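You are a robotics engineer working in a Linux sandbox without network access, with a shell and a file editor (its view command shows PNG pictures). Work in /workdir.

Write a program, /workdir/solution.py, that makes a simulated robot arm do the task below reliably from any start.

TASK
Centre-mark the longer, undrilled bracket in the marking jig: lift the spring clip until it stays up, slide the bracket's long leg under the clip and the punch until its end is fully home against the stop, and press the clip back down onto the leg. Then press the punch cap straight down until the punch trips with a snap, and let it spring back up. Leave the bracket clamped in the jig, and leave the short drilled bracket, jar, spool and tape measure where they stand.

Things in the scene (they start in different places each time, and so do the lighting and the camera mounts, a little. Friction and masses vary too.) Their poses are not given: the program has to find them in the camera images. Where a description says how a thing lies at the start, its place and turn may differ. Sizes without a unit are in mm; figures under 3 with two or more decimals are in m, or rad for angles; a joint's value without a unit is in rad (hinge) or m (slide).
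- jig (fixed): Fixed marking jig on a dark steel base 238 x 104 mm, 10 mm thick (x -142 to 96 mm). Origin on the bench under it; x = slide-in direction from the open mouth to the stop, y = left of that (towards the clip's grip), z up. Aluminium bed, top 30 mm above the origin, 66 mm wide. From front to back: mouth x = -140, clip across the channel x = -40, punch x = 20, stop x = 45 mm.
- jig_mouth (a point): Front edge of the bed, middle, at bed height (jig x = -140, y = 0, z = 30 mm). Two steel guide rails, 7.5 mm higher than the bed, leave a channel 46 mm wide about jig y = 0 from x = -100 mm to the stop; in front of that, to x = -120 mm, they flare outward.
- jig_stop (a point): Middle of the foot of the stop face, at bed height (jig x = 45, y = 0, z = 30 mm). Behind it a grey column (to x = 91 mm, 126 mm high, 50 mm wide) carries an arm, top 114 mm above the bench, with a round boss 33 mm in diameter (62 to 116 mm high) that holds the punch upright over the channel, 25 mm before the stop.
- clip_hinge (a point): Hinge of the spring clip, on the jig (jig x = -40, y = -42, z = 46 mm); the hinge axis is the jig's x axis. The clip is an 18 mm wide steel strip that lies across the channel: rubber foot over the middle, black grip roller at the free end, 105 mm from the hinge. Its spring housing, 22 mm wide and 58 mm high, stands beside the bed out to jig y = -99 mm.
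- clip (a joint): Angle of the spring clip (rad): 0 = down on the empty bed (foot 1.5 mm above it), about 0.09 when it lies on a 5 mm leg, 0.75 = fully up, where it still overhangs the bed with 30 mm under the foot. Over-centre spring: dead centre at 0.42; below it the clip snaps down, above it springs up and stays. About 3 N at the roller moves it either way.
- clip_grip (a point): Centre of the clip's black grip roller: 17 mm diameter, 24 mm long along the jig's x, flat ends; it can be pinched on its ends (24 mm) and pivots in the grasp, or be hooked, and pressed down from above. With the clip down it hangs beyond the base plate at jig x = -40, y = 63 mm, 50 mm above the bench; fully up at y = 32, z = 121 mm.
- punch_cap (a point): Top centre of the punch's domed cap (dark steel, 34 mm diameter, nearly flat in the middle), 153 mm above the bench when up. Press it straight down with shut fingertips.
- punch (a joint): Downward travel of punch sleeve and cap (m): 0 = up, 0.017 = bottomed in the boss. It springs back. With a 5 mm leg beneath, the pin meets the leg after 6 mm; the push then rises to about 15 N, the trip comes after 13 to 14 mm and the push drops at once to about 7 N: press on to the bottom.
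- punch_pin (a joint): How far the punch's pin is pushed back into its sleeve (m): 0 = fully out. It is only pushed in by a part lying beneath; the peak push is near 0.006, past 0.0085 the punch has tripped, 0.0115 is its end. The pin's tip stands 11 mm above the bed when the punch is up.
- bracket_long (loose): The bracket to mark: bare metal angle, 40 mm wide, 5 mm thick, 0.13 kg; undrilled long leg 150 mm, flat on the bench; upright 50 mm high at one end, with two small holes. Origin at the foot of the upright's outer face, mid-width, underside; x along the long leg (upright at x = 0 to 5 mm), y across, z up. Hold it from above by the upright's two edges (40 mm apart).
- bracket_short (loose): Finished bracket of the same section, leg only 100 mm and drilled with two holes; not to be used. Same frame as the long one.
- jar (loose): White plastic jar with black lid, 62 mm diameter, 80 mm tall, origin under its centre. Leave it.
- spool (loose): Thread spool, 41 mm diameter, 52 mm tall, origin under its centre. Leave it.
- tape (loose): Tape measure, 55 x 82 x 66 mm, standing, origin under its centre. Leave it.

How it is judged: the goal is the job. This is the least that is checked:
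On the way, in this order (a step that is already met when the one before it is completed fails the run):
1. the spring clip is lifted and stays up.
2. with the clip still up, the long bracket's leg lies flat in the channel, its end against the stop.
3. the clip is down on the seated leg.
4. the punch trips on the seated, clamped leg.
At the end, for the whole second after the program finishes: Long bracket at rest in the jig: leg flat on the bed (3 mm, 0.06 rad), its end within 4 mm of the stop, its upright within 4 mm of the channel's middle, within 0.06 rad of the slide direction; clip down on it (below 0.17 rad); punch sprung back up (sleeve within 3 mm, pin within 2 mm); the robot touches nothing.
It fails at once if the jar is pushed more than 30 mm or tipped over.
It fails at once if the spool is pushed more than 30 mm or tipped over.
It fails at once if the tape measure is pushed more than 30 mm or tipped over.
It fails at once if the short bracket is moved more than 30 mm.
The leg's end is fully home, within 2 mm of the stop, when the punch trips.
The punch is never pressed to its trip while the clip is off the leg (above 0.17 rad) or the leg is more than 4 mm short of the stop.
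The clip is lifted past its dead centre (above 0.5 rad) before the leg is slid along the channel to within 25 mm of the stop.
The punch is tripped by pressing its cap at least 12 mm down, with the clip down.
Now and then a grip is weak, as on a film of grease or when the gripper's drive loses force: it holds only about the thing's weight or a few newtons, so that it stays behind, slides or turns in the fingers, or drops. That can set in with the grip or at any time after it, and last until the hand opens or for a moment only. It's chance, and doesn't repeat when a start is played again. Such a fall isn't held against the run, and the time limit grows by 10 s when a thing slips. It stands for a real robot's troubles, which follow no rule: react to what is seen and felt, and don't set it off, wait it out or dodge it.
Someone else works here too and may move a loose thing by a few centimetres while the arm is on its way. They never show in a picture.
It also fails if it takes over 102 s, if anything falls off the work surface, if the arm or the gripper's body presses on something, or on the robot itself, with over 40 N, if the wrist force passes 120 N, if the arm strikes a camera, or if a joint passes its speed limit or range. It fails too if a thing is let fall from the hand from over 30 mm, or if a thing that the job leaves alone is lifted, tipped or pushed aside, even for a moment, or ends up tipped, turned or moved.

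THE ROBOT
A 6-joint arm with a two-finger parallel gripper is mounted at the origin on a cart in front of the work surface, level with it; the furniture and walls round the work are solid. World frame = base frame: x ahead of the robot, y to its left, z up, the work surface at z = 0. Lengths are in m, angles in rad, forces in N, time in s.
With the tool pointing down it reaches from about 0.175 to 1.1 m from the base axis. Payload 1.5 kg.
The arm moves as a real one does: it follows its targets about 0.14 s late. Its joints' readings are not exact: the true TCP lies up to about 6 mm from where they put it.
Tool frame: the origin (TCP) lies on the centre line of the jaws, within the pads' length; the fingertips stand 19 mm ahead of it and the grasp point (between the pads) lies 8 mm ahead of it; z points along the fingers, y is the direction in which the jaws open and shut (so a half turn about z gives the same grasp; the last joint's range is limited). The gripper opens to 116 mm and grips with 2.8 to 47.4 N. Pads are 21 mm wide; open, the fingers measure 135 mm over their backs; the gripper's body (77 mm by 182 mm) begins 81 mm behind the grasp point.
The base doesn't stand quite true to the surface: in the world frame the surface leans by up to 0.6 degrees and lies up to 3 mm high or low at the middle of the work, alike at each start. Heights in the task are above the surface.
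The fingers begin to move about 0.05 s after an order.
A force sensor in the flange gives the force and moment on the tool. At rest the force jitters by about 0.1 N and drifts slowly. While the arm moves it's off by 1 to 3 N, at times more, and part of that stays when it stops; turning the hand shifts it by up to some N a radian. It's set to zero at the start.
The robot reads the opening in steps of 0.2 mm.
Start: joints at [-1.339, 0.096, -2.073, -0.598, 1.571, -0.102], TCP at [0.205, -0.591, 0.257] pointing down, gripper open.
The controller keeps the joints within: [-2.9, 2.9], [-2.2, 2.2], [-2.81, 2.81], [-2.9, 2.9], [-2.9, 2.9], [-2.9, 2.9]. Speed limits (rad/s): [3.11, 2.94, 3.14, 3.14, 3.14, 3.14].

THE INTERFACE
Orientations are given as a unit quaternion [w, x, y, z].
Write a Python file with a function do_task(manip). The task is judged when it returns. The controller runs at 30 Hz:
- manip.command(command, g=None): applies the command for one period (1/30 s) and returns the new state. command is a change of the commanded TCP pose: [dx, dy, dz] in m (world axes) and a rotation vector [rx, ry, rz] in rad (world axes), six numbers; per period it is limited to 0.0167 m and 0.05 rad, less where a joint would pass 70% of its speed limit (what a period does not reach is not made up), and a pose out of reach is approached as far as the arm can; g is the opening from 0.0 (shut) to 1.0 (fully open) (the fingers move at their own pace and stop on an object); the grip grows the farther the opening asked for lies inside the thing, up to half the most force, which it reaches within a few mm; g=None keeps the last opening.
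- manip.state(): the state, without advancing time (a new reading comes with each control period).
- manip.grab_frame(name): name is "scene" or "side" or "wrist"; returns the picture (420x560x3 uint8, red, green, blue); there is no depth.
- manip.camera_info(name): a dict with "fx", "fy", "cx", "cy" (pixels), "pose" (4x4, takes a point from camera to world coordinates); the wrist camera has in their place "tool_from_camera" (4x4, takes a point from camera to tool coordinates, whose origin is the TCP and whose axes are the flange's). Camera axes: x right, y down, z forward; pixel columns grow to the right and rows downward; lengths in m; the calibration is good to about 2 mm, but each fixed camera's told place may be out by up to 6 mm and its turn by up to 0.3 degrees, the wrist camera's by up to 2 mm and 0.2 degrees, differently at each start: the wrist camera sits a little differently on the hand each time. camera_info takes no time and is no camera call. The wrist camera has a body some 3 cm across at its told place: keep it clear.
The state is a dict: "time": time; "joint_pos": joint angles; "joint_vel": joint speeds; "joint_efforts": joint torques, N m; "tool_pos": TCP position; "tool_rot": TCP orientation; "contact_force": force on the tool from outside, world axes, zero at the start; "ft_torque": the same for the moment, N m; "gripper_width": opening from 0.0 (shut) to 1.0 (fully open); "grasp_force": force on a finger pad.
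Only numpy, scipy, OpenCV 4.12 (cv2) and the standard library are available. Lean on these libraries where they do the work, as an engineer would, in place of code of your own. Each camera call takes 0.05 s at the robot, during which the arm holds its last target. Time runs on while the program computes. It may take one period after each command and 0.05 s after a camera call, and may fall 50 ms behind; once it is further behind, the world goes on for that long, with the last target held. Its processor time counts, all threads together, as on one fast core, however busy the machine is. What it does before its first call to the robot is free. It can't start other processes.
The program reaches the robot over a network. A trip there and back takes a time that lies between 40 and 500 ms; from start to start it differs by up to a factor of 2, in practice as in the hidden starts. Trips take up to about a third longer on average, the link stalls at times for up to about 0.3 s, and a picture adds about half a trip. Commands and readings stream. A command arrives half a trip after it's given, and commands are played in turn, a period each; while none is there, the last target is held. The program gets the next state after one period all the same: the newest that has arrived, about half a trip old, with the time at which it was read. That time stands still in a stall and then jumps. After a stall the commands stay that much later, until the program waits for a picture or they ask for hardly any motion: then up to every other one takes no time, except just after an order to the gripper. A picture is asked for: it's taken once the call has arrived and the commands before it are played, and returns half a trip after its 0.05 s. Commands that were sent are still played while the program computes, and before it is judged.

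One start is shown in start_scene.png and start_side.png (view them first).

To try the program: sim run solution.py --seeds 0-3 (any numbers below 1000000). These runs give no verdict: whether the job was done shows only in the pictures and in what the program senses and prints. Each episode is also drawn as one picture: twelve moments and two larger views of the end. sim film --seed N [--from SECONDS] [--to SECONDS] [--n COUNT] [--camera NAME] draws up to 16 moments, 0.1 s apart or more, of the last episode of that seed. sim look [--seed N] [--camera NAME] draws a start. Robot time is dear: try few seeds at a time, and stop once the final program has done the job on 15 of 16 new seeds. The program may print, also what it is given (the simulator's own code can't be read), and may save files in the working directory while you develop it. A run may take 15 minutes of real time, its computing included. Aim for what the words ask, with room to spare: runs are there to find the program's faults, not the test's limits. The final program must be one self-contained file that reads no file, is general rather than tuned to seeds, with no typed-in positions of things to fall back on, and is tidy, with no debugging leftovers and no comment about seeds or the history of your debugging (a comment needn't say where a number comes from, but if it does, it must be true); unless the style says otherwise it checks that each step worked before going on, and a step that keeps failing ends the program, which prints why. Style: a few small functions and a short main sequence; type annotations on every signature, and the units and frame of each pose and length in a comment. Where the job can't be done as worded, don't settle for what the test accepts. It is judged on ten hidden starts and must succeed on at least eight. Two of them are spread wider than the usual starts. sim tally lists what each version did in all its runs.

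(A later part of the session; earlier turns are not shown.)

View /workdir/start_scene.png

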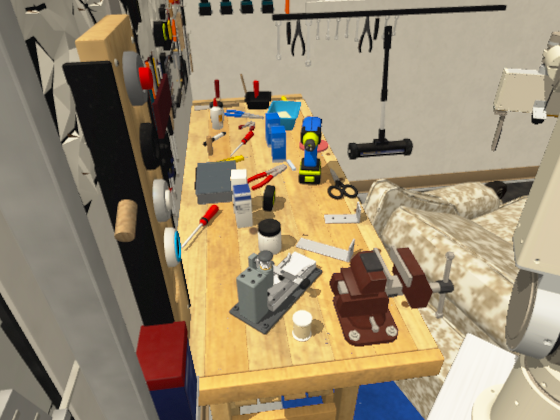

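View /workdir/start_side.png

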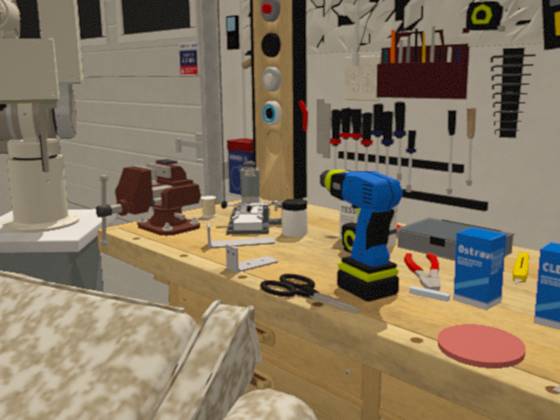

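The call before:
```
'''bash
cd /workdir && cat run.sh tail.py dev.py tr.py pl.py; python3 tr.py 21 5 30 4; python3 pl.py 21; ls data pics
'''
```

```text
cat solution.py tail.py $2 > rec.py; sim run rec.py --seeds $1

# ======== development recorder
import pickle as _pk, os as _os, sys as _sys, time as _time
_task = do_task
_print = print
class _Rec:
    def __init__(s, m): s.m=m; s.log=[]; s.fr=[]; s.arm=None; s.tp=m.state()['tool_pos'].copy(); s.g=1
    def state(s): return s.m.state()
    def camera_info(s,n): return s.m.camera_info(n)
    def who(s):
        f=_sys._getframe(2); n=[]
        while f and f.f_code.co_name!='do_task': n.append(f.f_code.co_name); f=f.f_back
        return '/'.join(n[::-1])
    def command(s,c,g=None):
        w=s.who()
        if 'FAULT' in globals(): g=FAULT(s,w,g)
        st=s.m.command(c,g); s.tp=s.tp+c[:3]; s.log.append((w,s.tp,st)); return st
    def grab_frame(s,n):
        im=s.m.grab_frame(n); s.fr.append(dict(name=n,im=im,info=s.m.camera_info(n),s=s.m.state(),who=s.who())); return im
def do_task(manip):
    global print
    np.set_printoptions(precision=2,suppress=True)
    r=_Rec(manip)
    print=lambda *a: _print('%.1f'%manip.state()['time'],*a)
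    try: _task(r)
    finally:
        k=len(_os.listdir("/workdir/data"))
        f='/workdir/data/r%03d_%d.pk'%(k,int(r.fr[0]['info']['cx']*1000)%1000); _pk.dump((r.fr,r.log),open(f,'wb')); _print(f)
from solution import *
import pickle,glob,time
np.set_printoptions(precision=2,suppress=True,linewidth=160)
def tool(s):
    T=np.eye(4);T[:3,:3]=Rotation.from_quat(s['tool_rot'],scalar_first=True).as_matrix();T[:3,3]=s['tool_pos'];return T
def mk(o):
    v=View(o['im'],o['info'],tool(o['s']),o['s']['gripper_width']*.116); v.im=o['im']; return v
def load(k): return pickle.load(open(glob.glob('data/r%03d*'%k)[0],'rb'))
def show(T): return np.r_[T[:3,3]*1000,np.degrees(angles(T))].round(2)
def draw(v,items=(),k=2,hand=False):
    im=v.im[...,::-1].copy()
    if hand: im[v.hand>0]//=2
    im=cv2.resize(im,None,fx=k,fy=k,interpolation=cv2.INTER_CUBIC)
    for parts,T in items:
        for p in parts:
            uv=(v.project(apply(T,p))+.5)*k-.5
            cv2.polylines(im,[cv2.convexHull((uv*8).round().astype('i4'))],True,(0,255,0),1,cv2.LINE_AA,3)
    return im
def grid(I,n,f='m.png'):
    I=list(I)
    while len(I)%n: I.append(I[0]*0)
    cv2.imwrite(f,np.vstack([np.hstack(I[i:i+n]) for i in range(0,len(I),n)]))
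from dev import *
import sys
fr,log=load(int(sys.argv[1])); a,b,st=float(sys.argv[2]),float(sys.argv[3]),int(sys.argv[4])
for w,tp,s in log[::st]:
    if a<=s['time']<=b: print('%.2f'%s['time'],w[-28:].rjust(28),tp*1000,s['tool_pos']*1000,s['contact_force'].round(1),s['ft_torque'],'%.1f %.1f'%(s['gripper_width']*116,s['grasp_force']))
from dev import *
import sys
def plot(k):
    fr,log=load(k)
    t=np.array([l[2]['time'] for l in log]);F=np.array([l[2]['contact_force'] for l in log]);M=np.array([l[2]['ft_torque'] for l in log])
    E=np.array([l[2]['tool_pos']-l[1] for l in log])*1000; G=np.array([(l[2]['grasp_force'],l[2]['gripper_width']*116/3,l[2]['tool_pos'][2]*100) for l in log])
    W=1900;H=300;im=np.full((4*H,W,3),255,'u1');sx=W/t[-1]
    for r,(D,lim,c) in enumerate([(F,30,.5),(M,1,.5),(E,6,.5),(G,45,1)]):
        y=lambda d:r*H+H*c-np.clip(d/lim,-1,1)*H*c
        for g in np.linspace(-lim,lim,7) if c<1 else np.linspace(0,lim,4): cv2.line(im,(0,int(y(g))),(W,int(y(g))),(220,220,220));cv2.putText(im,'%.1f'%g,(0,int(y(g))),0,.4,0)
        for j,col in enumerate([(0,0,255),(0,160,0),(255,0,0)]): cv2.polylines(im,[np.c_[t*sx,y(D[:,j])].astype('i4')],False,col)
    for s in range(0,int(t[-1]),2): cv2.putText(im,str(s),(int(s*sx),12),0,.4,0);cv2.line(im,(int(s*sx),0),(int(s*sx),4*H),(230,230,230))
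    cv2.imwrite('p.png',im)
    grid([draw(mk(f),k=1) for f in fr],4)
plot(int(sys.argv[1]))
5.04 /swing_clip/move/follow/step [557.68 -29.91 162.  ] [550.63 -35.27 186.48] [ 1.7 -0.3  0.1] [ 0.04 -0.   -0.06] 43.9 0.0
5.19 /swing_clip/move/follow/step [557.68 -29.91 134.15] [555.7  -31.85 179.52] [ 0.9 -0.1  0.3] [ 0.03  0.03 -0.07] 43.9 0.0
5.33 /swing_clip/move/follow/step [557.68 -29.91 107.59] [561.21 -31.97 167.84] [1.9 0.6 1.1] [ 0.02  0.01 -0.06] 43.9 0.0
5.45 /swing_clip/move/follow/step [557.68 -29.91  92.6 ] [562.41 -32.15 143.92] [ 2.1 -0.1 -0.1] [ 0.03  0.03 -0.06] 43.9 0.0
5.58 /swing_clip/move/follow/step [557.68 -29.91  91.22] [560.89 -31.89 115.64] [ 1.6 -0.1 -0.2] [ 0.03  0.04 -0.06] 43.9 0.0
5.71 /swing_clip/move/follow/step [557.68 -29.91  86.8 ] [559.66 -31.67  98.34] [ 1.5  0.  -1.4] [ 0.02  0.03 -0.06] 43.9 0.0
5.85 /swing_clip/move/follow/step [557.68 -29.91  79.78] [559.33 -31.56  93.86] [ 1.5 -0.   0.3] [ 0.03  0.03 -0.06] 43.9 0.0
5.99 /swing_clip/move/follow/step [557.68 -29.91  72.05] [559.56 -30.87  91.27] [1.8 0.2 0.1] [ 0.02  0.02 -0.05] 43.9 0.0
6.11 /swing_clip/move/follow/step [557.68 -29.91  65.5 ] [558.87 -30.51  84.93] [ 1.7 -0.   0.1] [ 0.02  0.03 -0.07] 43.9 0.0
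6.26 /swing_clip/move/follow/step [557.68 -29.91  62.03] [557.96 -30.31  75.03] [1.5 0.2 0.2] [ 0.02  0.02 -0.06] 43.9 0.0
6.38 /swing_clip/settle/hold/step [557.68 -29.91  61.86] [557.56 -30.31  68.01] [ 1.3 -0.6 -0.2] [ 0.01  0.02 -0.06] 43.9 0.0
6.53 /swing_clip/settle/hold/step [557.68 -29.91  61.86] [557.26 -30.27  63.18] [ 1.4  0.2 -0.1] [ 0.02  0.03 -0.06] 43.9 0.0
6.65 mbda>/swing_clip/settle/step [557.68 -29.91  61.86] [557.41 -30.29  62.48] [1.4 0.1 0.3] [ 0.02  0.02 -0.06] 43.9 0.0
6.78 lambda>/swing_clip/jaws/step [557.68 -29.91  61.86] [557.57 -30.31  62.62] [ 1.1 -0.1  0.2] [ 0.04  0.04 -0.05] 43.9 0.0
6.92 lambda>/swing_clip/jaws/step [557.68 -29.91  61.86] [557.58 -30.32  62.64] [ 1.3  0.1 -0. ] [ 0.02  0.05 -0.07] 41.9 0.0
7.05 lambda>/swing_clip/jaws/step [557.68 -29.91  61.86] [557.57 -30.22  62.62] [-0.1  1.3  1.2] [0.55 0.4  0.01] 27.7 1.9
7.17 lambda>/swing_clip/jaws/step [557.68 -29.91  61.86] [557.4  -28.6   62.44] [-0.5  6.3  3. ] [ 1.21  0.37 -0.06] 23.9 23.7
7.31 mbda>/swing_clip/follow/step [557.69 -29.91  62.1 ] [557.39 -28.59  62.44] [-0.6  5.8  3. ] [ 1.2   0.37 -0.08] 23.9 23.7
7.46 mbda>/swing_clip/follow/step [557.78 -29.9   63.94] [557.4  -28.6   62.44] [-0.5  5.5  3.2] [ 1.21  0.36 -0.08] 23.9 23.7
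7.59 mbda>/swing_clip/follow/step [558.04 -29.88  67.36] [557.4  -28.6   62.44] [-0.6  5.9  3. ] [ 1.21  0.37 -0.06] 23.9 23.7
7.71 mbda>/swing_clip/follow/step [558.58 -29.83  72.08] [557.4  -28.61  62.44] [-0.7  6.   3. ] [ 1.21  0.37 -0.06] 23.9 23.7
7.85 mbda>/swing_clip/follow/step [559.54 -29.75  77.82] [557.39 -28.59  63.81] [ 7.5  5.5 -6.6] [ 1.04 -0.92 -0.24] 23.9 23.7
7.98 mbda>/swing_clip/follow/step [561.01 -29.62  84.29] [557.56 -28.57  67.77] [10.   6.9 -6.8] [ 1.17 -1.52 -0.12] 23.9 23.7
8.10 mbda>/swing_clip/follow/step [563.06 -29.44  91.17] [557.88 -28.45  72.39] [15.3  5.5 -7.5] [ 0.94 -2.45 -0.22] 23.9 23.7
8.26 mbda>/swing_clip/follow/step [565.69 -29.21  98.17] [558.81 -28.28  79.38] [14.2  4.2 -7.6] [ 0.64 -2.31 -0.19] 23.9 23.7
8.38 mbda>/swing_clip/follow/step [568.82 -28.94 104.99] [559.88 -28.16  84.79] [12.7  4.2 -8.4] [ 0.64 -2.06 -0.17] 23.9 23.7
8.53 mbda>/swing_clip/follow/step [572.31 -28.64 111.37] [561.74 -27.95  91.83] [10.8  4.1 -7.5] [ 0.57 -1.58 -0.18] 23.9 23.7
8.63 mbda>/swing_clip/follow/step [575.96 -28.33 117.1 ] [563.41 -27.78  96.81] [ 8.2  4.2 -7.7] [ 0.51 -1.1  -0.17] 23.9 23.7
8.63 mbda>/swing_clip/follow/step [579.51 -28.02 121.98] [563.41 -27.78  96.81] [ 8.2  4.2 -7.7] [ 0.51 -1.1  -0.17] 23.9 23.7
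8.91 mbda>/swing_clip/follow/step [582.69 -27.74 125.9 ] [568.34 -27.4  107.89] [-3.7  5.1 -1. ] [ 0.82  1.32 -0.09] 23.9 23.7
9.05 mbda>/swing_clip/follow/step [585.19 -27.53 128.73] [570.1  -27.24 111.12] [-4.7  5.1 -0.8] [ 0.82  1.5  -0.09] 23.9 23.7
9.18 mbda>/swing_clip/follow/step [586.73 -27.39 130.37] [572.25 -27.05 114.62] [-9.3  4.9  3.1] [ 0.86  2.5  -0.06] 23.9 23.7
9.32 /swing_clip/settle/hold/step [587.1  -27.36 130.76] [575.44 -26.78 119.22] [-14.8   5.5   8. ] [ 0.92  3.55 -0.02] 23.9 23.7
9.43 /swing_clip/settle/hold/step [587.1  -27.36 130.76] [577.57 -26.58 121.96] [-17.6   5.1  11.5] [ 0.97  4.15 -0.  ] 23.9 23.7
9.58 /swing_clip/settle/hold/step [587.1  -27.36 130.76] [579.92 -26.39 124.74] [-20.5   5.7  15. ] [1.05 4.64 0.01] 23.9 23.7
9.72 mbda>/swing_clip/settle/step [587.1  -27.36 130.76] [581.05 -26.3  125.99] [-21.1   5.9  16.2] [1.13 4.73 0.01] 23.9 23.7
9.83 lambda>/swing_clip/jaws/step [587.1  -27.36 130.76] [581.2  -26.28 126.17] [-20.8   5.9  16.1] [1.1  4.68 0.01] 23.9 23.7
9.98 lambda>/swing_clip/jaws/step [587.1  -27.36 130.76] [581.75 -26.47 126.54] [0.8 0.5 0.3] [ 0.18  0.09 -0.06] 25.5 0.6
10.12 lambda>/swing_clip/jaws/step [587.1  -27.36 130.76] [585.09 -27.22 129.09] [ 1.3  0.1 -0.1] [-0.    0.02 -0.06] 39.8 0.0
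10.26 nspect/rise/move/follow/step [587.1  -27.36 133.46] [586.36 -27.43 130.06] [1.5 0.1 0.2] [ 0.01  0.02 -0.06] 43.8 0.0
10.37 nspect/rise/move/follow/step [587.1  -27.36 150.67] [586.57 -27.46 130.29] [ 1.3  0.3 -0. ] [ 0.01  0.04 -0.05] 43.9 0.0
10.53 nspect/rise/move/follow/step [587.1  -27.36 173.77] [587.02 -27.55 134.61] [ 1.  -0.  -0.9] [-0.    0.04 -0.05] 43.9 0.0
10.64 nspect/rise/move/follow/step [587.1  -27.36 190.98] [586.76 -27.49 145.99] [ 1.  -0.1 -0.7] [ 0.01  0.03 -0.05] 43.9 0.0
10.79 ket/inspect/move/follow/step [586.4  -27.6  193.91] [587.55 -27.62 170.25] [1.4 0.4 0.8] [ 0.    0.03 -0.05] 43.9 0.0
10.90 ket/inspect/move/follow/step [572.19 -32.44 198.4 ] [588.48 -27.77 187.19] [ 1.8 -0.2  0.2] [ 0.01  0.02 -0.07] 43.9 0.0
11.05 ket/inspect/move/follow/step [547.58 -40.82 206.18] [588.44 -27.85 198.42] [1.8 0.2 0.5] [ 0.01 -0.04 -0.06] 43.9 0.0
11.18 ket/inspect/move/follow/step [522.98 -49.2  213.97] [576.93 -30.95 201.75] [ 2.2 -0.3 -0.2] [ 0.02 -0.01 -0.06] 43.9 0.0
11.31 ket/inspect/move/follow/step [508.77 -54.04 218.46] [554.1  -38.1  206.53] [ 1.2  0.  -0.9] [ 0.01  0.06 -0.08] 43.9 0.0
11.46 acket/inspect/look/hold/step [508.07 -54.28 218.68] [528.64 -46.99 214.86] [ 1.1 -0.1 -0.2] [-0.01  0.1  -0.06] 43.9 0.0
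11.59 acket/inspect/look/hold/step [508.07 -54.28 218.68] [512.96 -52.32 219.87] [ 1.3  0.4 -0.2] [-0.02  0.16 -0.07] 43.9 0.0
11.97 /swing_clip/move/follow/step [508.72 -54.02 218.34] [508.92 -54.42 219.99] [ 1.8 -0.1  0.2] [ 0.    0.09 -0.08] 43.9 0.0
12.10 /swing_clip/move/follow/step [521.6  -48.91 211.49] [508.45 -54.52 219.52] [ 1.8 -0.1  0.1] [ 0.02  0.1  -0.07] 43.9 0.0
12.22 /swing_clip/move/follow/step [543.34 -40.27 199.93] [508.41 -54.55 219.23] [ 1.8 -0.4  0.8] [ 0.02  0.09 -0.07] 43.9 0.0
12.39 /swing_clip/move/follow/step [563.83 -32.13 189.05] [518.66 -51.15 210.4 ] [ 0.7 -0.  -0.2] [-0.    0.15 -0.05] 43.9 0.0
12.52 /swing_clip/move/follow/step [572.91 -28.53 184.22] [537.75 -44.72 202.05] [ 1.7 -1.2 -0.5] [-0.    0.07 -0.06] 43.9 0.0
12.66 /swing_clip/move/follow/step [572.91 -28.53 174.73] [558.2  -36.61 190.86] [ 1.3 -0.6  0. ] [ 0.03  0.01 -0.06] 43.9 0.0
12.78 /swing_clip/move/follow/step [572.91 -28.53 156.06] [569.28 -32.22 184.84] [ 1.6 -0.4 -0.4] [ 0.03 -0.01 -0.05] 43.9 0.0
12.91 /swing_clip/move/follow/step [572.91 -28.53 142.9 ] [571.32 -30.42 177.9 ] [ 1.4  0.2 -0.1] [ 0.03  0.04 -0.08] 43.9 0.0
13.04 /swing_clip/move/follow/step [572.91 -28.53 141.55] [576.17 -30.54 165.91] [ 1.3 -0.4  0.3] [ 0.01  0.01 -0.05] 43.9 0.0
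13.19 /swing_clip/move/follow/step [572.91 -28.53 137.13] [574.8  -30.19 148.1 ] [ 1.7 -0.7  0.3] [ 0.02  0.04 -0.06] 43.9 0.0
13.32 /swing_clip/move/follow/step [572.91 -28.53 130.11] [573.44 -29.58 143.05] [ 1.6 -0.1  0.3] [ 0.02  0.04 -0.07] 43.9 0.0
13.46 /swing_clip/move/follow/step [572.91 -28.53 122.37] [574.19 -29.31 140.54] [1.4 0.  0.6] [ 0.04  0.03 -0.05] 43.9 0.0
13.57 /swing_clip/move/follow/step [572.91 -28.53 115.82] [573.84 -29.12 134.47] [1.5 0.2 0.4] [ 0.02  0.02 -0.07] 43.9 0.0
13.72 /swing_clip/move/follow/step [572.91 -28.53 112.35] [573.06 -28.97 124.75] [ 1.  -0.7 -0.2] [ 0.02  0.03 -0.06] 43.9 0.0
13.85 /swing_clip/settle/hold/step [572.91 -28.53 112.19] [572.79 -28.92 117.93] [ 1.7 -0.2  0.4] [ 0.03  0.04 -0.06] 43.9 0.0
13.99 /swing_clip/settle/hold/step [572.91 -28.53 112.19] [572.67 -28.91 113.45] [ 1.5 -0.1 -0.3] [ 0.03  0.04 -0.06] 43.9 0.0
14.09 mbda>/swing_clip/settle/step [572.91 -28.53 112.19] [572.84 -28.94 112.91] [ 1.3 -0.1  0.2] [ 0.02  0.03 -0.06] 43.9 0.0
14.24 lambda>/swing_clip/jaws/step [572.91 -28.53 112.19] [573.02 -28.96 113.06] [ 1.5 -0.1  0.3] [ 0.03  0.04 -0.06] 43.9 0.0
14.38 lambda>/swing_clip/jaws/step [572.91 -28.53 112.19] [573.04 -28.98 113.07] [ 1.4 -0.1  0.2] [ 0.02  0.04 -0.06] 43.4 0.0
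14.52 lambda>/swing_clip/jaws/step [572.91 -28.53 112.19] [573.05 -28.98 113.09] [ 1.5 -0.1  0.3] [ 0.02  0.02 -0.05] 28.7 0.0
14.64 lambda>/swing_clip/jaws/step [572.91 -28.53 112.19] [572.78 -26.86 112.79] [-1.1  7.4  5. ] [1.46 0.44 0.12] 22.2 23.7
14.78 mbda>/swing_clip/follow/step [572.92 -28.53 112.2 ] [572.77 -26.85 112.78] [-1.3  7.   4.8] [1.43 0.42 0.11] 22.2 23.7
14.92 mbda>/swing_clip/follow/step [573.14 -28.51 112.58] [572.77 -26.86 112.79] [-1.1  7.   4.9] [1.44 0.43 0.12] 22.2 23.7
15.05 mbda>/swing_clip/follow/step [573.64 -28.46 113.4 ] [572.78 -26.86 112.78] [-1.4  7.2  5. ] [1.43 0.43 0.13] 22.2 23.7
15.18 mbda>/swing_clip/follow/step [574.38 -28.4  114.59] [572.77 -26.85 112.77] [-1.5  7.2  5. ] [1.42 0.43 0.12] 22.2 23.7
15.31 mbda>/swing_clip/follow/step [575.34 -28.32 116.06] [572.78 -26.85 112.79] [-1.4  7.1  4.9] [1.43 0.43 0.13] 22.2 23.7
15.43 mbda>/swing_clip/follow/step [576.47 -28.22 117.75] [572.78 -26.85 112.79] [-1.3  7.3  4.9] [1.42 0.43 0.13] 22.2 23.7
15.59 mbda>/swing_clip/follow/step [577.75 -28.11 119.57] [572.6  -26.81 112.63] [-0.1  6.3  4.5] [1.25 0.25 0.1 ] 22.2 23.7
15.72 mbda>/swing_clip/follow/step [579.13 -28.   121.46] [571.83 -26.71 112.07] [ 5.   4.2 -0.7] [ 0.8  -0.66  0.02] 22.2 23.7
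15.86 mbda>/swing_clip/follow/step [580.58 -27.87 123.33] [572.69 -26.61 113.38] [  8.9   3.9 -10.7] [ 0.74 -1.16  0.  ] 22.2 23.7
15.99 mbda>/swing_clip/follow/step [582.03 -27.75 125.14] [572.69 -26.53 113.66] [ 11.5   2.7 -17.6] [ 0.5  -1.56 -0.02] 22.1 23.6
16.12 mbda>/swing_clip/follow/step [583.44 -27.63 126.81] [572.7  -26.45 113.95] [ 13.6   1.9 -24.7] [ 0.28 -1.8  -0.07] 22.1 23.6
16.24 clip/follow/move/follow/step [584.02 -27.5  127.47] [572.73 -26.39 114.19] [ 14.2   1.3 -29.6] [ 0.09 -1.92 -0.07] 22.1 23.6
16.38 clip/follow/move/follow/step [577.6  -26.88 119.87] [572.75 -26.3  114.42] [ 14.7   0.1 -34.4] [-0.11 -1.97 -0.09] 22.1 23.6
16.50 clip/follow/move/follow/step [572.71 -26.4  114.1 ] [572.77 -26.26 114.58] [ 14.9  -0.6 -37.2] [-0.25 -1.98 -0.1 ] 22.1 23.6
16.65       mark_bracket/jaws/step [572.71 -26.4  114.1 ] [572.75 -26.27 114.57] [ 14.9  -0.9 -36.6] [-0.27 -2.   -0.1 ] 22.1 23.6
16.78       mark_bracket/jaws/step [572.71 -26.4  114.1 ] [572.39 -26.29 114.13] [ 3.6 -2.1 -9.7] [-0.35 -0.21 -0.07] 23.1 4.1
16.93       mark_bracket/jaws/step [572.71 -26.4  114.1 ] [573.42 -26.37 115.14] [ 1.3 -0.3 -0.3] [ 0.    0.02 -0.06] 38.3 0.0
17.05       mark_bracket/jaws/step [572.71 -26.4  114.1 ] [573.11 -26.32 114.92] [ 1.1 -0.  -0. ] [ 0.    0.01 -0.05] 53.2 0.0
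17.17 nspect/rise/move/follow/step [572.71 -26.4  120.7 ] [573.06 -26.15 114.9 ] [ 1.3 -0.2  0.1] [-0.    0.02 -0.07] 55.7 0.0
17.30 nspect/rise/move/follow/step [572.71 -26.4  143.67] [572.9  -26.01 114.77] [ 1.7  0.2 -0.3] [ 0.    0.01 -0.05] 55.9 0.0
17.44 nspect/rise/move/follow/step [572.71 -26.4  171.33] [573.04 -25.98 116.07] [ 1.7 -0.  -0.7] [-0.01 -0.02 -0.06] 56.1 0.0
17.59 nspect/rise/move/follow/step [572.71 -26.4  191.16] [568.8  -25.24 130.1 ] [ 1.1 -0.5 -1.6] [ 0.    0.   -0.05] 56.1 0.0
17.72 ket/inspect/move/follow/step [572.07 -26.67 194.47] [567.47 -25.02 153.37] [0.7 0.9 0.2] [ 0.    0.02 -0.06] 56.1 0.0
17.83 ket/inspect/move/follow/step [559.31 -32.18 199.44] [569.07 -25.29 176.25] [2.3 0.3 0.5] [-0.02 -0.01 -0.06] 56.1 0.0
17.99 ket/inspect/move/follow/step [537.76 -41.47 207.82] [570.42 -25.53 191.78] [2.2 0.4 0.2] [ 0.02 -0.02 -0.05] 48.0 0.0
18.11 ket/inspect/move/follow/step [517.46 -50.22 215.72] [568.03 -28.87 197.89] [ 2.4  1.1 -0. ] [ 0.02 -0.06 -0.06] 44.3 0.0
18.25 ket/inspect/move/follow/step [508.47 -54.1  219.22] [549.54 -37.41 205.2 ] [ 0.8  0.1 -0.7] [ 0.01  0.04 -0.06] 43.9 0.0
18.36 acket/inspect/look/hold/step [508.47 -54.1  219.22] [531.35 -44.79 211.41] [ 2.3 -0.5 -0.4] [-0.01  0.1  -0.06] 43.9 0.0
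18.52 acket/inspect/look/hold/step [508.47 -54.1  219.22] [512.62 -52.77 218.68] [ 1.5 -0.2 -0.2] [ 0.    0.15 -0.08] 43.9 0.0
18.92 /swing_clip/move/follow/step [510.95 -53.12 217.89] [509.16 -54.33 220.  ] [ 1.5  0.2 -0.1] [ 0.    0.1  -0.06] 43.9 0.0
19.07 /swing_clip/move/follow/step [526.98 -46.77 209.28] [508.73 -54.22 219.53] [ 1.4 -0.2  0.2] [ 0.    0.11 -0.06] 43.9 0.0
19.18 /swing_clip/move/follow/step [549.35 -37.91 197.27] [508.71 -54.11 218.5 ] [ 1.  -0.5  0.3] [-0.01  0.16 -0.06] 43.9 0.0
19.34 /swing_clip/move/follow/step [567.91 -30.55 187.29] [522.82 -49.87 210.1 ] [ 1.7 -0.1 -0.2] [-0.    0.11 -0.05] 43.9 0.0
19.47 /swing_clip/move/follow/step [573.26 -28.44 183.72] [543.56 -42.54 200.15] [ 1.1 -0.7  0.1] [ 0.02  0.05 -0.05] 43.9 0.0
19.61 /swing_clip/move/follow/step [573.26 -28.44 170.55] [563.5  -34.73 189.23] [ 1.3  0.3 -0.5] [ 0.05 -0.01 -0.05] 43.9 0.0
19.73 /swing_clip/move/follow/step [573.26 -28.44 151.88] [571.05 -31.43 184.11] [ 1.6 -0.1  0.7] [ 0.01 -0.02 -0.05] 43.9 0.0
19.88 /swing_clip/move/follow/step [573.26 -28.44 142.39] [574.02 -30.38 174.23] [ 1.2 -0.7  1. ] [ 0.01  0.03 -0.05] 43.9 0.0
20.00 /swing_clip/move/follow/step [573.26 -28.44 140.99] [576.79 -30.47 159.84] [1.3 0.2 0.9] [ 0.04  0.01 -0.07] 43.9 0.0
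20.12 /swing_clip/move/follow/step [573.26 -28.44 135.74] [574.78 -30.03 147.16] [ 1.1  0.1 -0.5] [ 0.    0.02 -0.06] 43.9 0.0
20.26 /swing_clip/move/follow/step [573.26 -28.44 128.37] [573.95 -29.42 143.02] [1.3 0.1 0.4] [ 0.03  0.03 -0.06] 43.9 0.0
20.37 /swing_clip/move/follow/step [573.26 -28.44 120.75] [574.53 -29.22 140.77] [1.8 0.5 0.6] [ 0.04  0.03 -0.06] 43.9 0.0
20.43 /swing_clip/move/follow/step [573.26 -28.44 114.8 ] [574.47 -29.12 138.12] [ 2.1 -0.3  0.2] [ 0.03  0.03 -0.07] 43.9 0.0
20.43 /swing_clip/move/follow/step [573.26 -28.44 112.39] [574.47 -29.12 138.12] [ 2.1 -0.3  0.2] [ 0.03  0.03 -0.07] 43.9 0.0
20.80 /swing_clip/settle/hold/step [573.26 -28.44 112.39] [573.03 -28.83 122.87] [ 1.5 -0.1 -0. ] [ 0.02  0.04 -0.05] 43.9 0.0
20.94 /swing_clip/settle/hold/step [573.26 -28.44 112.39] [574.25 -29.02 120.96] [1.5 0.  0.8] [ 0.04  0.   -0.07] 43.9 0.0
21.07 mbda>/swing_clip/settle/step [573.26 -28.44 112.39] [573.28 -28.86 114.96] [ 2.2 -0.3  0.1] [ 0.01  0.03 -0.07] 43.9 0.0
21.20 mbda>/swing_clip/settle/step [573.26 -28.44 112.39] [572.81 -28.78 112.64] [ 1.8 -0.1  0. ] [ 0.01  0.04 -0.06] 43.9 0.0
21.32 lambda>/swing_clip/jaws/step [573.26 -28.44 112.39] [573.03 -28.81 112.8 ] [ 1.5 -0.2  0. ] [ 0.03  0.03 -0.08] 43.9 0.0
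21.47 lambda>/swing_clip/jaws/step [573.26 -28.44 112.39] [573.05 -28.83 112.82] [ 1.5 -0.4 -0. ] [ 0.02  0.03 -0.07] 43.8 0.0
21.58 lambda>/swing_clip/jaws/step [573.26 -28.44 112.39] [573.06 -28.83 112.82] [ 1.7 -0.2  0.1] [ 0.01  0.03 -0.07] 33.0 0.0
21.73 lambda>/swing_clip/jaws/step [573.26 -28.44 112.39] [572.97 -26.88 112.64] [-3.4  7.1  5.6] [1.46 0.84 0.15] 22.2 23.7
21.88 mbda>/swing_clip/follow/step [573.26 -28.44 112.41] [572.95 -26.86 112.65] [-2.9  6.7  5.1] [1.39 0.79 0.13] 22.2 23.7
22.00 mbda>/swing_clip/follow/step [573.49 -28.42 112.78] [572.96 -26.86 112.64] [-3.4  6.7  5.1] [1.39 0.78 0.13] 22.2 23.7
22.12 mbda>/swing_clip/follow/step [573.99 -28.38 113.6 ] [572.96 -26.86 112.65] [-3.   6.7  5.5] [1.39 0.78 0.13] 22.2 23.7
22.26 mbda>/swing_clip/follow/step [574.73 -28.31 114.79] [572.96 -26.86 112.64] [-2.9  6.6  5.3] [1.4  0.79 0.13] 22.2 23.7
22.40 mbda>/swing_clip/follow/step [575.69 -28.23 116.27] [572.96 -26.87 112.64] [-3.   6.7  5.3] [1.4  0.8  0.12] 22.2 23.7
22.53 mbda>/swing_clip/follow/step [576.82 -28.13 117.95] [572.95 -26.87 112.64] [-3.1  6.8  5.5] [1.4  0.78 0.12] 22.2 23.7
22.67 mbda>/swing_clip/follow/step [578.1  -28.02 119.77] [572.71 -26.79 112.43] [-1.1  5.5  5.1] [1.19 0.4  0.09] 22.2 23.7
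22.81 mbda>/swing_clip/follow/step [579.48 -27.9  121.66] [572.63 -26.65 112.74] [ 6.8  4.3 -3.4] [ 0.76 -0.92  0.01] 22.2 23.7
22.93 mbda>/swing_clip/follow/step [580.93 -27.77 123.53] [572.74 -26.57 113.14] [  9.3   3.1 -11.2] [ 0.56 -1.17 -0.02] 22.2 23.6
23.07 mbda>/swing_clip/follow/step [582.38 -27.65 125.34] [572.75 -26.49 113.43] [ 11.9   2.1 -18.7] [ 0.32 -1.55 -0.04] 22.2 23.6
23.21 mbda>/swing_clip/follow/step [583.79 -27.53 127.01] [572.75 -26.39 113.73] [ 13.4   0.9 -25.8] [ 0.1  -1.82 -0.07] 22.1 23.6
23.30 clip/follow/move/follow/step [578.27 -26.96 120.37] [572.78 -26.35 113.91] [ 13.9  -0.1 -29.5] [-0.06 -1.89 -0.09] 22.1 23.6
23.47 clip/follow/move/follow/step [572.75 -26.39 113.73] [572.81 -26.25 114.18] [ 14.7  -0.9 -34.4] [-0.29 -1.99 -0.1 ] 22.1 23.6
23.60       mark_bracket/jaws/step [572.75 -26.39 113.73] [572.79 -26.26 114.15] [ 15.   -1.  -34.2] [-0.28 -2.01 -0.1 ] 22.1 23.6
23.73       mark_bracket/jaws/step [572.75 -26.39 113.73] [572.74 -26.24 114.08] [ 0.8  0.2 -0.1] [ 0.01  0.06 -0.04] 24.3 0.0
23.88       mark_bracket/jaws/step [572.75 -26.39 113.73] [573.35 -26.35 114.66] [ 1.3  0.  -0.2] [ 0.01  0.01 -0.07] 40.5 0.0
23.98       mark_bracket/jaws/step [572.75 -26.39 113.73] [573.17 -26.33 114.53] [ 1.5 -0.2 -0.1] [ 0.    0.02 -0.06] 52.7 0.0
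24.14 nspect/rise/move/follow/step [572.75 -26.39 119.71] [572.89 -26.12 114.31] [ 1.2 -0.   0.3] [ 0.01  0.02 -0.05] 55.9 0.0
24.27 nspect/rise/move/follow/step [572.75 -26.39 140.85] [572.8  -26.02 114.24] [ 1.3 -0.1 -0. ] [ 0.03  0.03 -0.05] 56.1 0.0
24.40 nspect/rise/move/follow/step [572.75 -26.39 167.31] [572.83 -25.99 116.48] [ 2.   0.1 -1.3] [ 0.01 -0.   -0.07] 56.1 0.0
24.52 nspect/rise/move/follow/step [572.75 -26.39 188.45] [569.49 -25.4  127.28] [ 1.  -0.8 -1.2] [-0.02  0.01 -0.06] 56.1 0.0
24.66    mark_bracket/inspect/step [572.75 -26.39 194.42] [567.64 -25.09 151.82] [1.  0.7 0.5] [-0.    0.03 -0.06] 56.1 0.0
24.80 ket/inspect/move/follow/step [563.8  -30.27 197.93] [569.32 -25.37 178.1 ] [ 1.7 -0.3 -0.1] [ 0.    0.03 -0.05] 56.1 0.0
24.94 ket/inspect/move/follow/step [543.62 -39.03 205.82] [570.57 -25.55 191.6 ] [ 1.8 -0.1  0.1] [ 0.   -0.03 -0.06] 49.8 0.0
25.04 ket/inspect/move/follow/step [522.18 -48.32 214.21] [570.19 -27.37 196.67] [ 2.1  0.4 -0.1] [ 0.02 -0.06 -0.07] 44.6 0.0
25.19 ket/inspect/move/follow/step [509.49 -53.83 219.17] [553.98 -35.61 204.34] [ 1.1 -0.5 -1.3] [ 0.02  0.01 -0.08] 44.1 0.0
25.31 acket/inspect/look/hold/step [508.85 -54.11 219.42] [534.42 -43.58 210.86] [ 2.2 -0.1 -0.2] [ 0.02  0.08 -0.08] 43.9 0.0
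25.47 acket/inspect/look/hold/step [508.85 -54.11 219.42] [514.3  -52.17 218.64] [ 1.8 -0.7 -0.7] [-0.02  0.16 -0.09] 43.9 0.0
25.89 /swing_clip/move/follow/step [509.49 -53.85 219.07] [509.53 -54.28 220.23] [ 1.6 -0.  -0.6] [-0.01  0.09 -0.07] 43.9 0.0
26.05 /swing_clip/move/follow/step [522.24 -48.74 212.11] [509.1  -54.17 219.78] [ 1.7  0.2 -0.4] [ 0.02  0.1  -0.08] 43.9 0.0
26.18 /swing_clip/move/follow/step [543.76 -40.11 200.35] [509.06 -54.14 219.06] [ 0.7 -0.2  0.7] [-0.03  0.14 -0.07] 43.9 0.0
26.31 /swing_clip/move/follow/step [564.02 -31.99 189.27] [517.26 -51.71 212.49] [ 0.4 -0.6  0. ] [-0.01  0.15 -0.05] 43.9 0.0
26.45 /swing_clip/move/follow/step [573.01 -28.38 184.36] [539.76 -44.14 202.47] [ 2.2 -0.1  0.3] [ 0.01  0.07 -0.05] 43.9 0.0
26.57 /swing_clip/move/follow/step [573.01 -28.38 174.87] [558.68 -36.66 191.92] [ 2.7  0.  -0.5] [ 0.01  0.01 -0.04] 43.9 0.0
26.71 /swing_clip/move/follow/step [573.01 -28.38 156.2 ] [569.92 -31.97 185.37] [ 1.4 -0.7  0.6] [ 0.03  0.   -0.04] 43.9 0.0
26.83 /swing_clip/move/follow/step [573.01 -28.38 143.04] [571.63 -30.3  178.56] [0.9 0.5 0.2] [ 0.02  0.05 -0.06] 43.9 0.0
26.96 /swing_clip/move/follow/step [573.01 -28.38 141.69] [576.3  -30.42 167.4 ] [ 1.7 -0.1  0.9] [ 0.02  0.01 -0.07] 43.9 0.0
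27.10 /swing_clip/move/follow/step [573.01 -28.38 137.27] [575.33 -30.13 149.89] [ 1.5  0.7 -0.6] [ 0.01  0.03 -0.06] 43.9 0.0
27.24 /swing_clip/move/follow/step [573.01 -28.38 130.25] [573.56 -29.43 143.3 ] [ 1.4 -0.1  0.3] [ 0.03  0.04 -0.05] 43.9 0.0
27.35 /swing_clip/move/follow/step [573.01 -28.38 122.51] [574.22 -29.21 141.78] [1.8 0.1 0.5] [ 0.02  0.02 -0.05] 43.9 0.0
27.51 /swing_clip/move/follow/step [573.01 -28.38 115.96] [573.89 -28.95 134.1 ] [1.5 0.2 0.3] [ 0.01  0.02 -0.05] 43.9 0.0
27.64 /swing_clip/move/follow/step [573.01 -28.38 112.49] [573.2  -28.84 125.42] [1.5 0.1 0.1] [ 0.01  0.03 -0.05] 43.9 0.0
27.77 /swing_clip/settle/hold/step [573.01 -28.38 112.33] [572.9  -28.78 118.46] [ 1.5 -0.1  0. ] [ 0.03  0.03 -0.06] 43.9 0.0
27.91 /swing_clip/settle/hold/step [573.01 -28.38 112.33] [572.78 -28.76 113.74] [ 1.5 -0.4 -0.4] [ 0.02  0.03 -0.06] 43.9 0.0
28.03 mbda>/swing_clip/settle/step [573.01 -28.38 112.33] [572.97 -28.8  113.06] [ 1.3 -0.2 -0. ] [ 0.02  0.03 -0.07] 43.9 0.0
28.17 lambda>/swing_clip/jaws/step [573.01 -28.38 112.33] [573.13 -28.82 113.21] [ 1.4 -0.4 -0.3] [ 0.01  0.02 -0.06] 43.9 0.0
28.32 lambda>/swing_clip/jaws/step [573.01 -28.38 112.33] [573.14 -28.82 113.23] [ 1.6 -0.4  0.1] [ 0.02  0.02 -0.05] 38.6 0.0
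28.45 lambda>/swing_clip/jaws/step [573.01 -28.38 112.33] [573.11 -27.26 113.08] [-4.8 16.7  5.2] [3.12 1.17 0.35] 22.4 13.9
28.54 lambda>/swing_clip/jaws/step [573.01 -28.38 112.33] [572.9  -26.83 112.95] [-0.8  6.6  4.5] [1.34 0.42 0.11] 22.2 23.7
28.71 mbda>/swing_clip/follow/step [573.09 -28.38 112.47] [572.89 -26.84 112.94] [-1.   6.8  4.7] [1.33 0.43 0.1 ] 22.2 23.7
28.85 mbda>/swing_clip/follow/step [573.46 -28.34 113.08] [572.9  -26.82 112.95] [-1.1  6.4  4.7] [1.32 0.44 0.1 ] 22.2 23.7
28.94 mbda>/swing_clip/follow/step [574.08 -28.29 114.09] [572.89 -26.83 112.93] [-0.9  6.5  4.7] [1.33 0.42 0.09] 22.2 23.7
29.11 mbda>/swing_clip/follow/step [574.94 -28.22 115.44] [572.89 -26.83 112.94] [-1.1  6.4  4.4] [1.33 0.42 0.11] 22.2 23.7
29.23 mbda>/swing_clip/follow/step [575.98 -28.13 117.03] [572.89 -26.83 112.94] [-1.   6.5  4.7] [1.33 0.42 0.1 ] 22.2 23.7
29.38 mbda>/swing_clip/follow/step [577.19 -28.02 118.79] [572.9  -26.83 112.94] [-1.2  6.5  4.6] [1.33 0.42 0.12] 22.2 23.7
29.50 mbda>/swing_clip/follow/step [578.53 -27.91 120.65] [572.74 -26.78 112.8 ] [0.1 5.6 4.8] [1.17 0.25 0.09] 22.2 23.7
29.65 mbda>/swing_clip/follow/step [579.95 -27.79 122.54] [572.1  -26.72 112.49] [ 6.6  4.4 -3.3] [ 0.83 -0.89  0.01] 22.2 23.7
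29.77 mbda>/swing_clip/follow/step [581.41 -27.66 124.39] [572.79 -26.57 113.65] [ 11.1   3.9 -15.1] [ 0.65 -1.54 -0.01] 22.2 23.6
29.92 mbda>/swing_clip/follow/step [582.84 -27.54 126.13] [572.81 -26.51 113.93] [ 13.3   3.  -21.6] [ 0.45 -1.84 -0.03] 22.2 23.6
data:
p1_0_764.pk
r001_914.pk
r002_914.pk
r003_914.pk
r004_914.pk
r005_914.pk
r006_914.pk
r007_914.pk
r008_914.pk
r009_914.pk
r010_914.pk
r011_914.pk
r012_914.pk
r013_914.pk
r014_914.pk
r015_914.pk
r016_914.pk
r017_914.pk
r018_914.pk
r019_914.pk
r020_914.pk
r021_914.pk

pics:
film_11_10.png
film_11_11.png
film_11_12.png
film_11_13.png
film_11_14.png
film_14_11.png
film_14_14.png
film_14_2.png
film_15_15.png
film_16_16.png
film_17_17.png
film_18_16.png
film_19_18.png
film_20_19.png
film_23_18.png
film_23_22.png
film_23_49.png
film_2_1.png
film_3_1.png
film_6_2.png
film_6_3.png
film_6_4.png
look_1.png
look_10.png
look_11.png
look_12.png
look_13.png
look_14.png
look_15.png
look_16.png
look_17.png
look_18.png
look_19.png
look_2.png
look_20.png
look_21.png
look_22.png
look_23.png
look_24.png
look_25.png
look_26.png
look_27.png
look_28.png
look_29.png
look_3.png
look_30.png
look_31.png
look_32.png
look_33.png
look_34.png
look_35.png
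look_36.png
look_37.png
look_38.png
look_39.png
look_4.png
look_40.png
look_41.png
look_42.png
look_43.png
look_44.png
look_45.png
look_46.png
look_47.png
look_48.png
look_49.png
look_5.png
look_50.png
look_51.png
look_52.png
look_53.png
look_54.png
look_55.png
look_56.png
look_57.png
look_58.png
look_59.png
look_6.png
look_60.png
look_61.png
look_62.png
look_63.png
look_64.png
look_65.png
look_66.png
look_67.png
look_68.png
look_69.png
look_7.png
look_70.png
look_71.png
look_72.png
look_73.png
look_74.png
look_8.png
look_9.png
part_0_14.png
part_1_11.png
part_2_14.png
part_3_16.png
```

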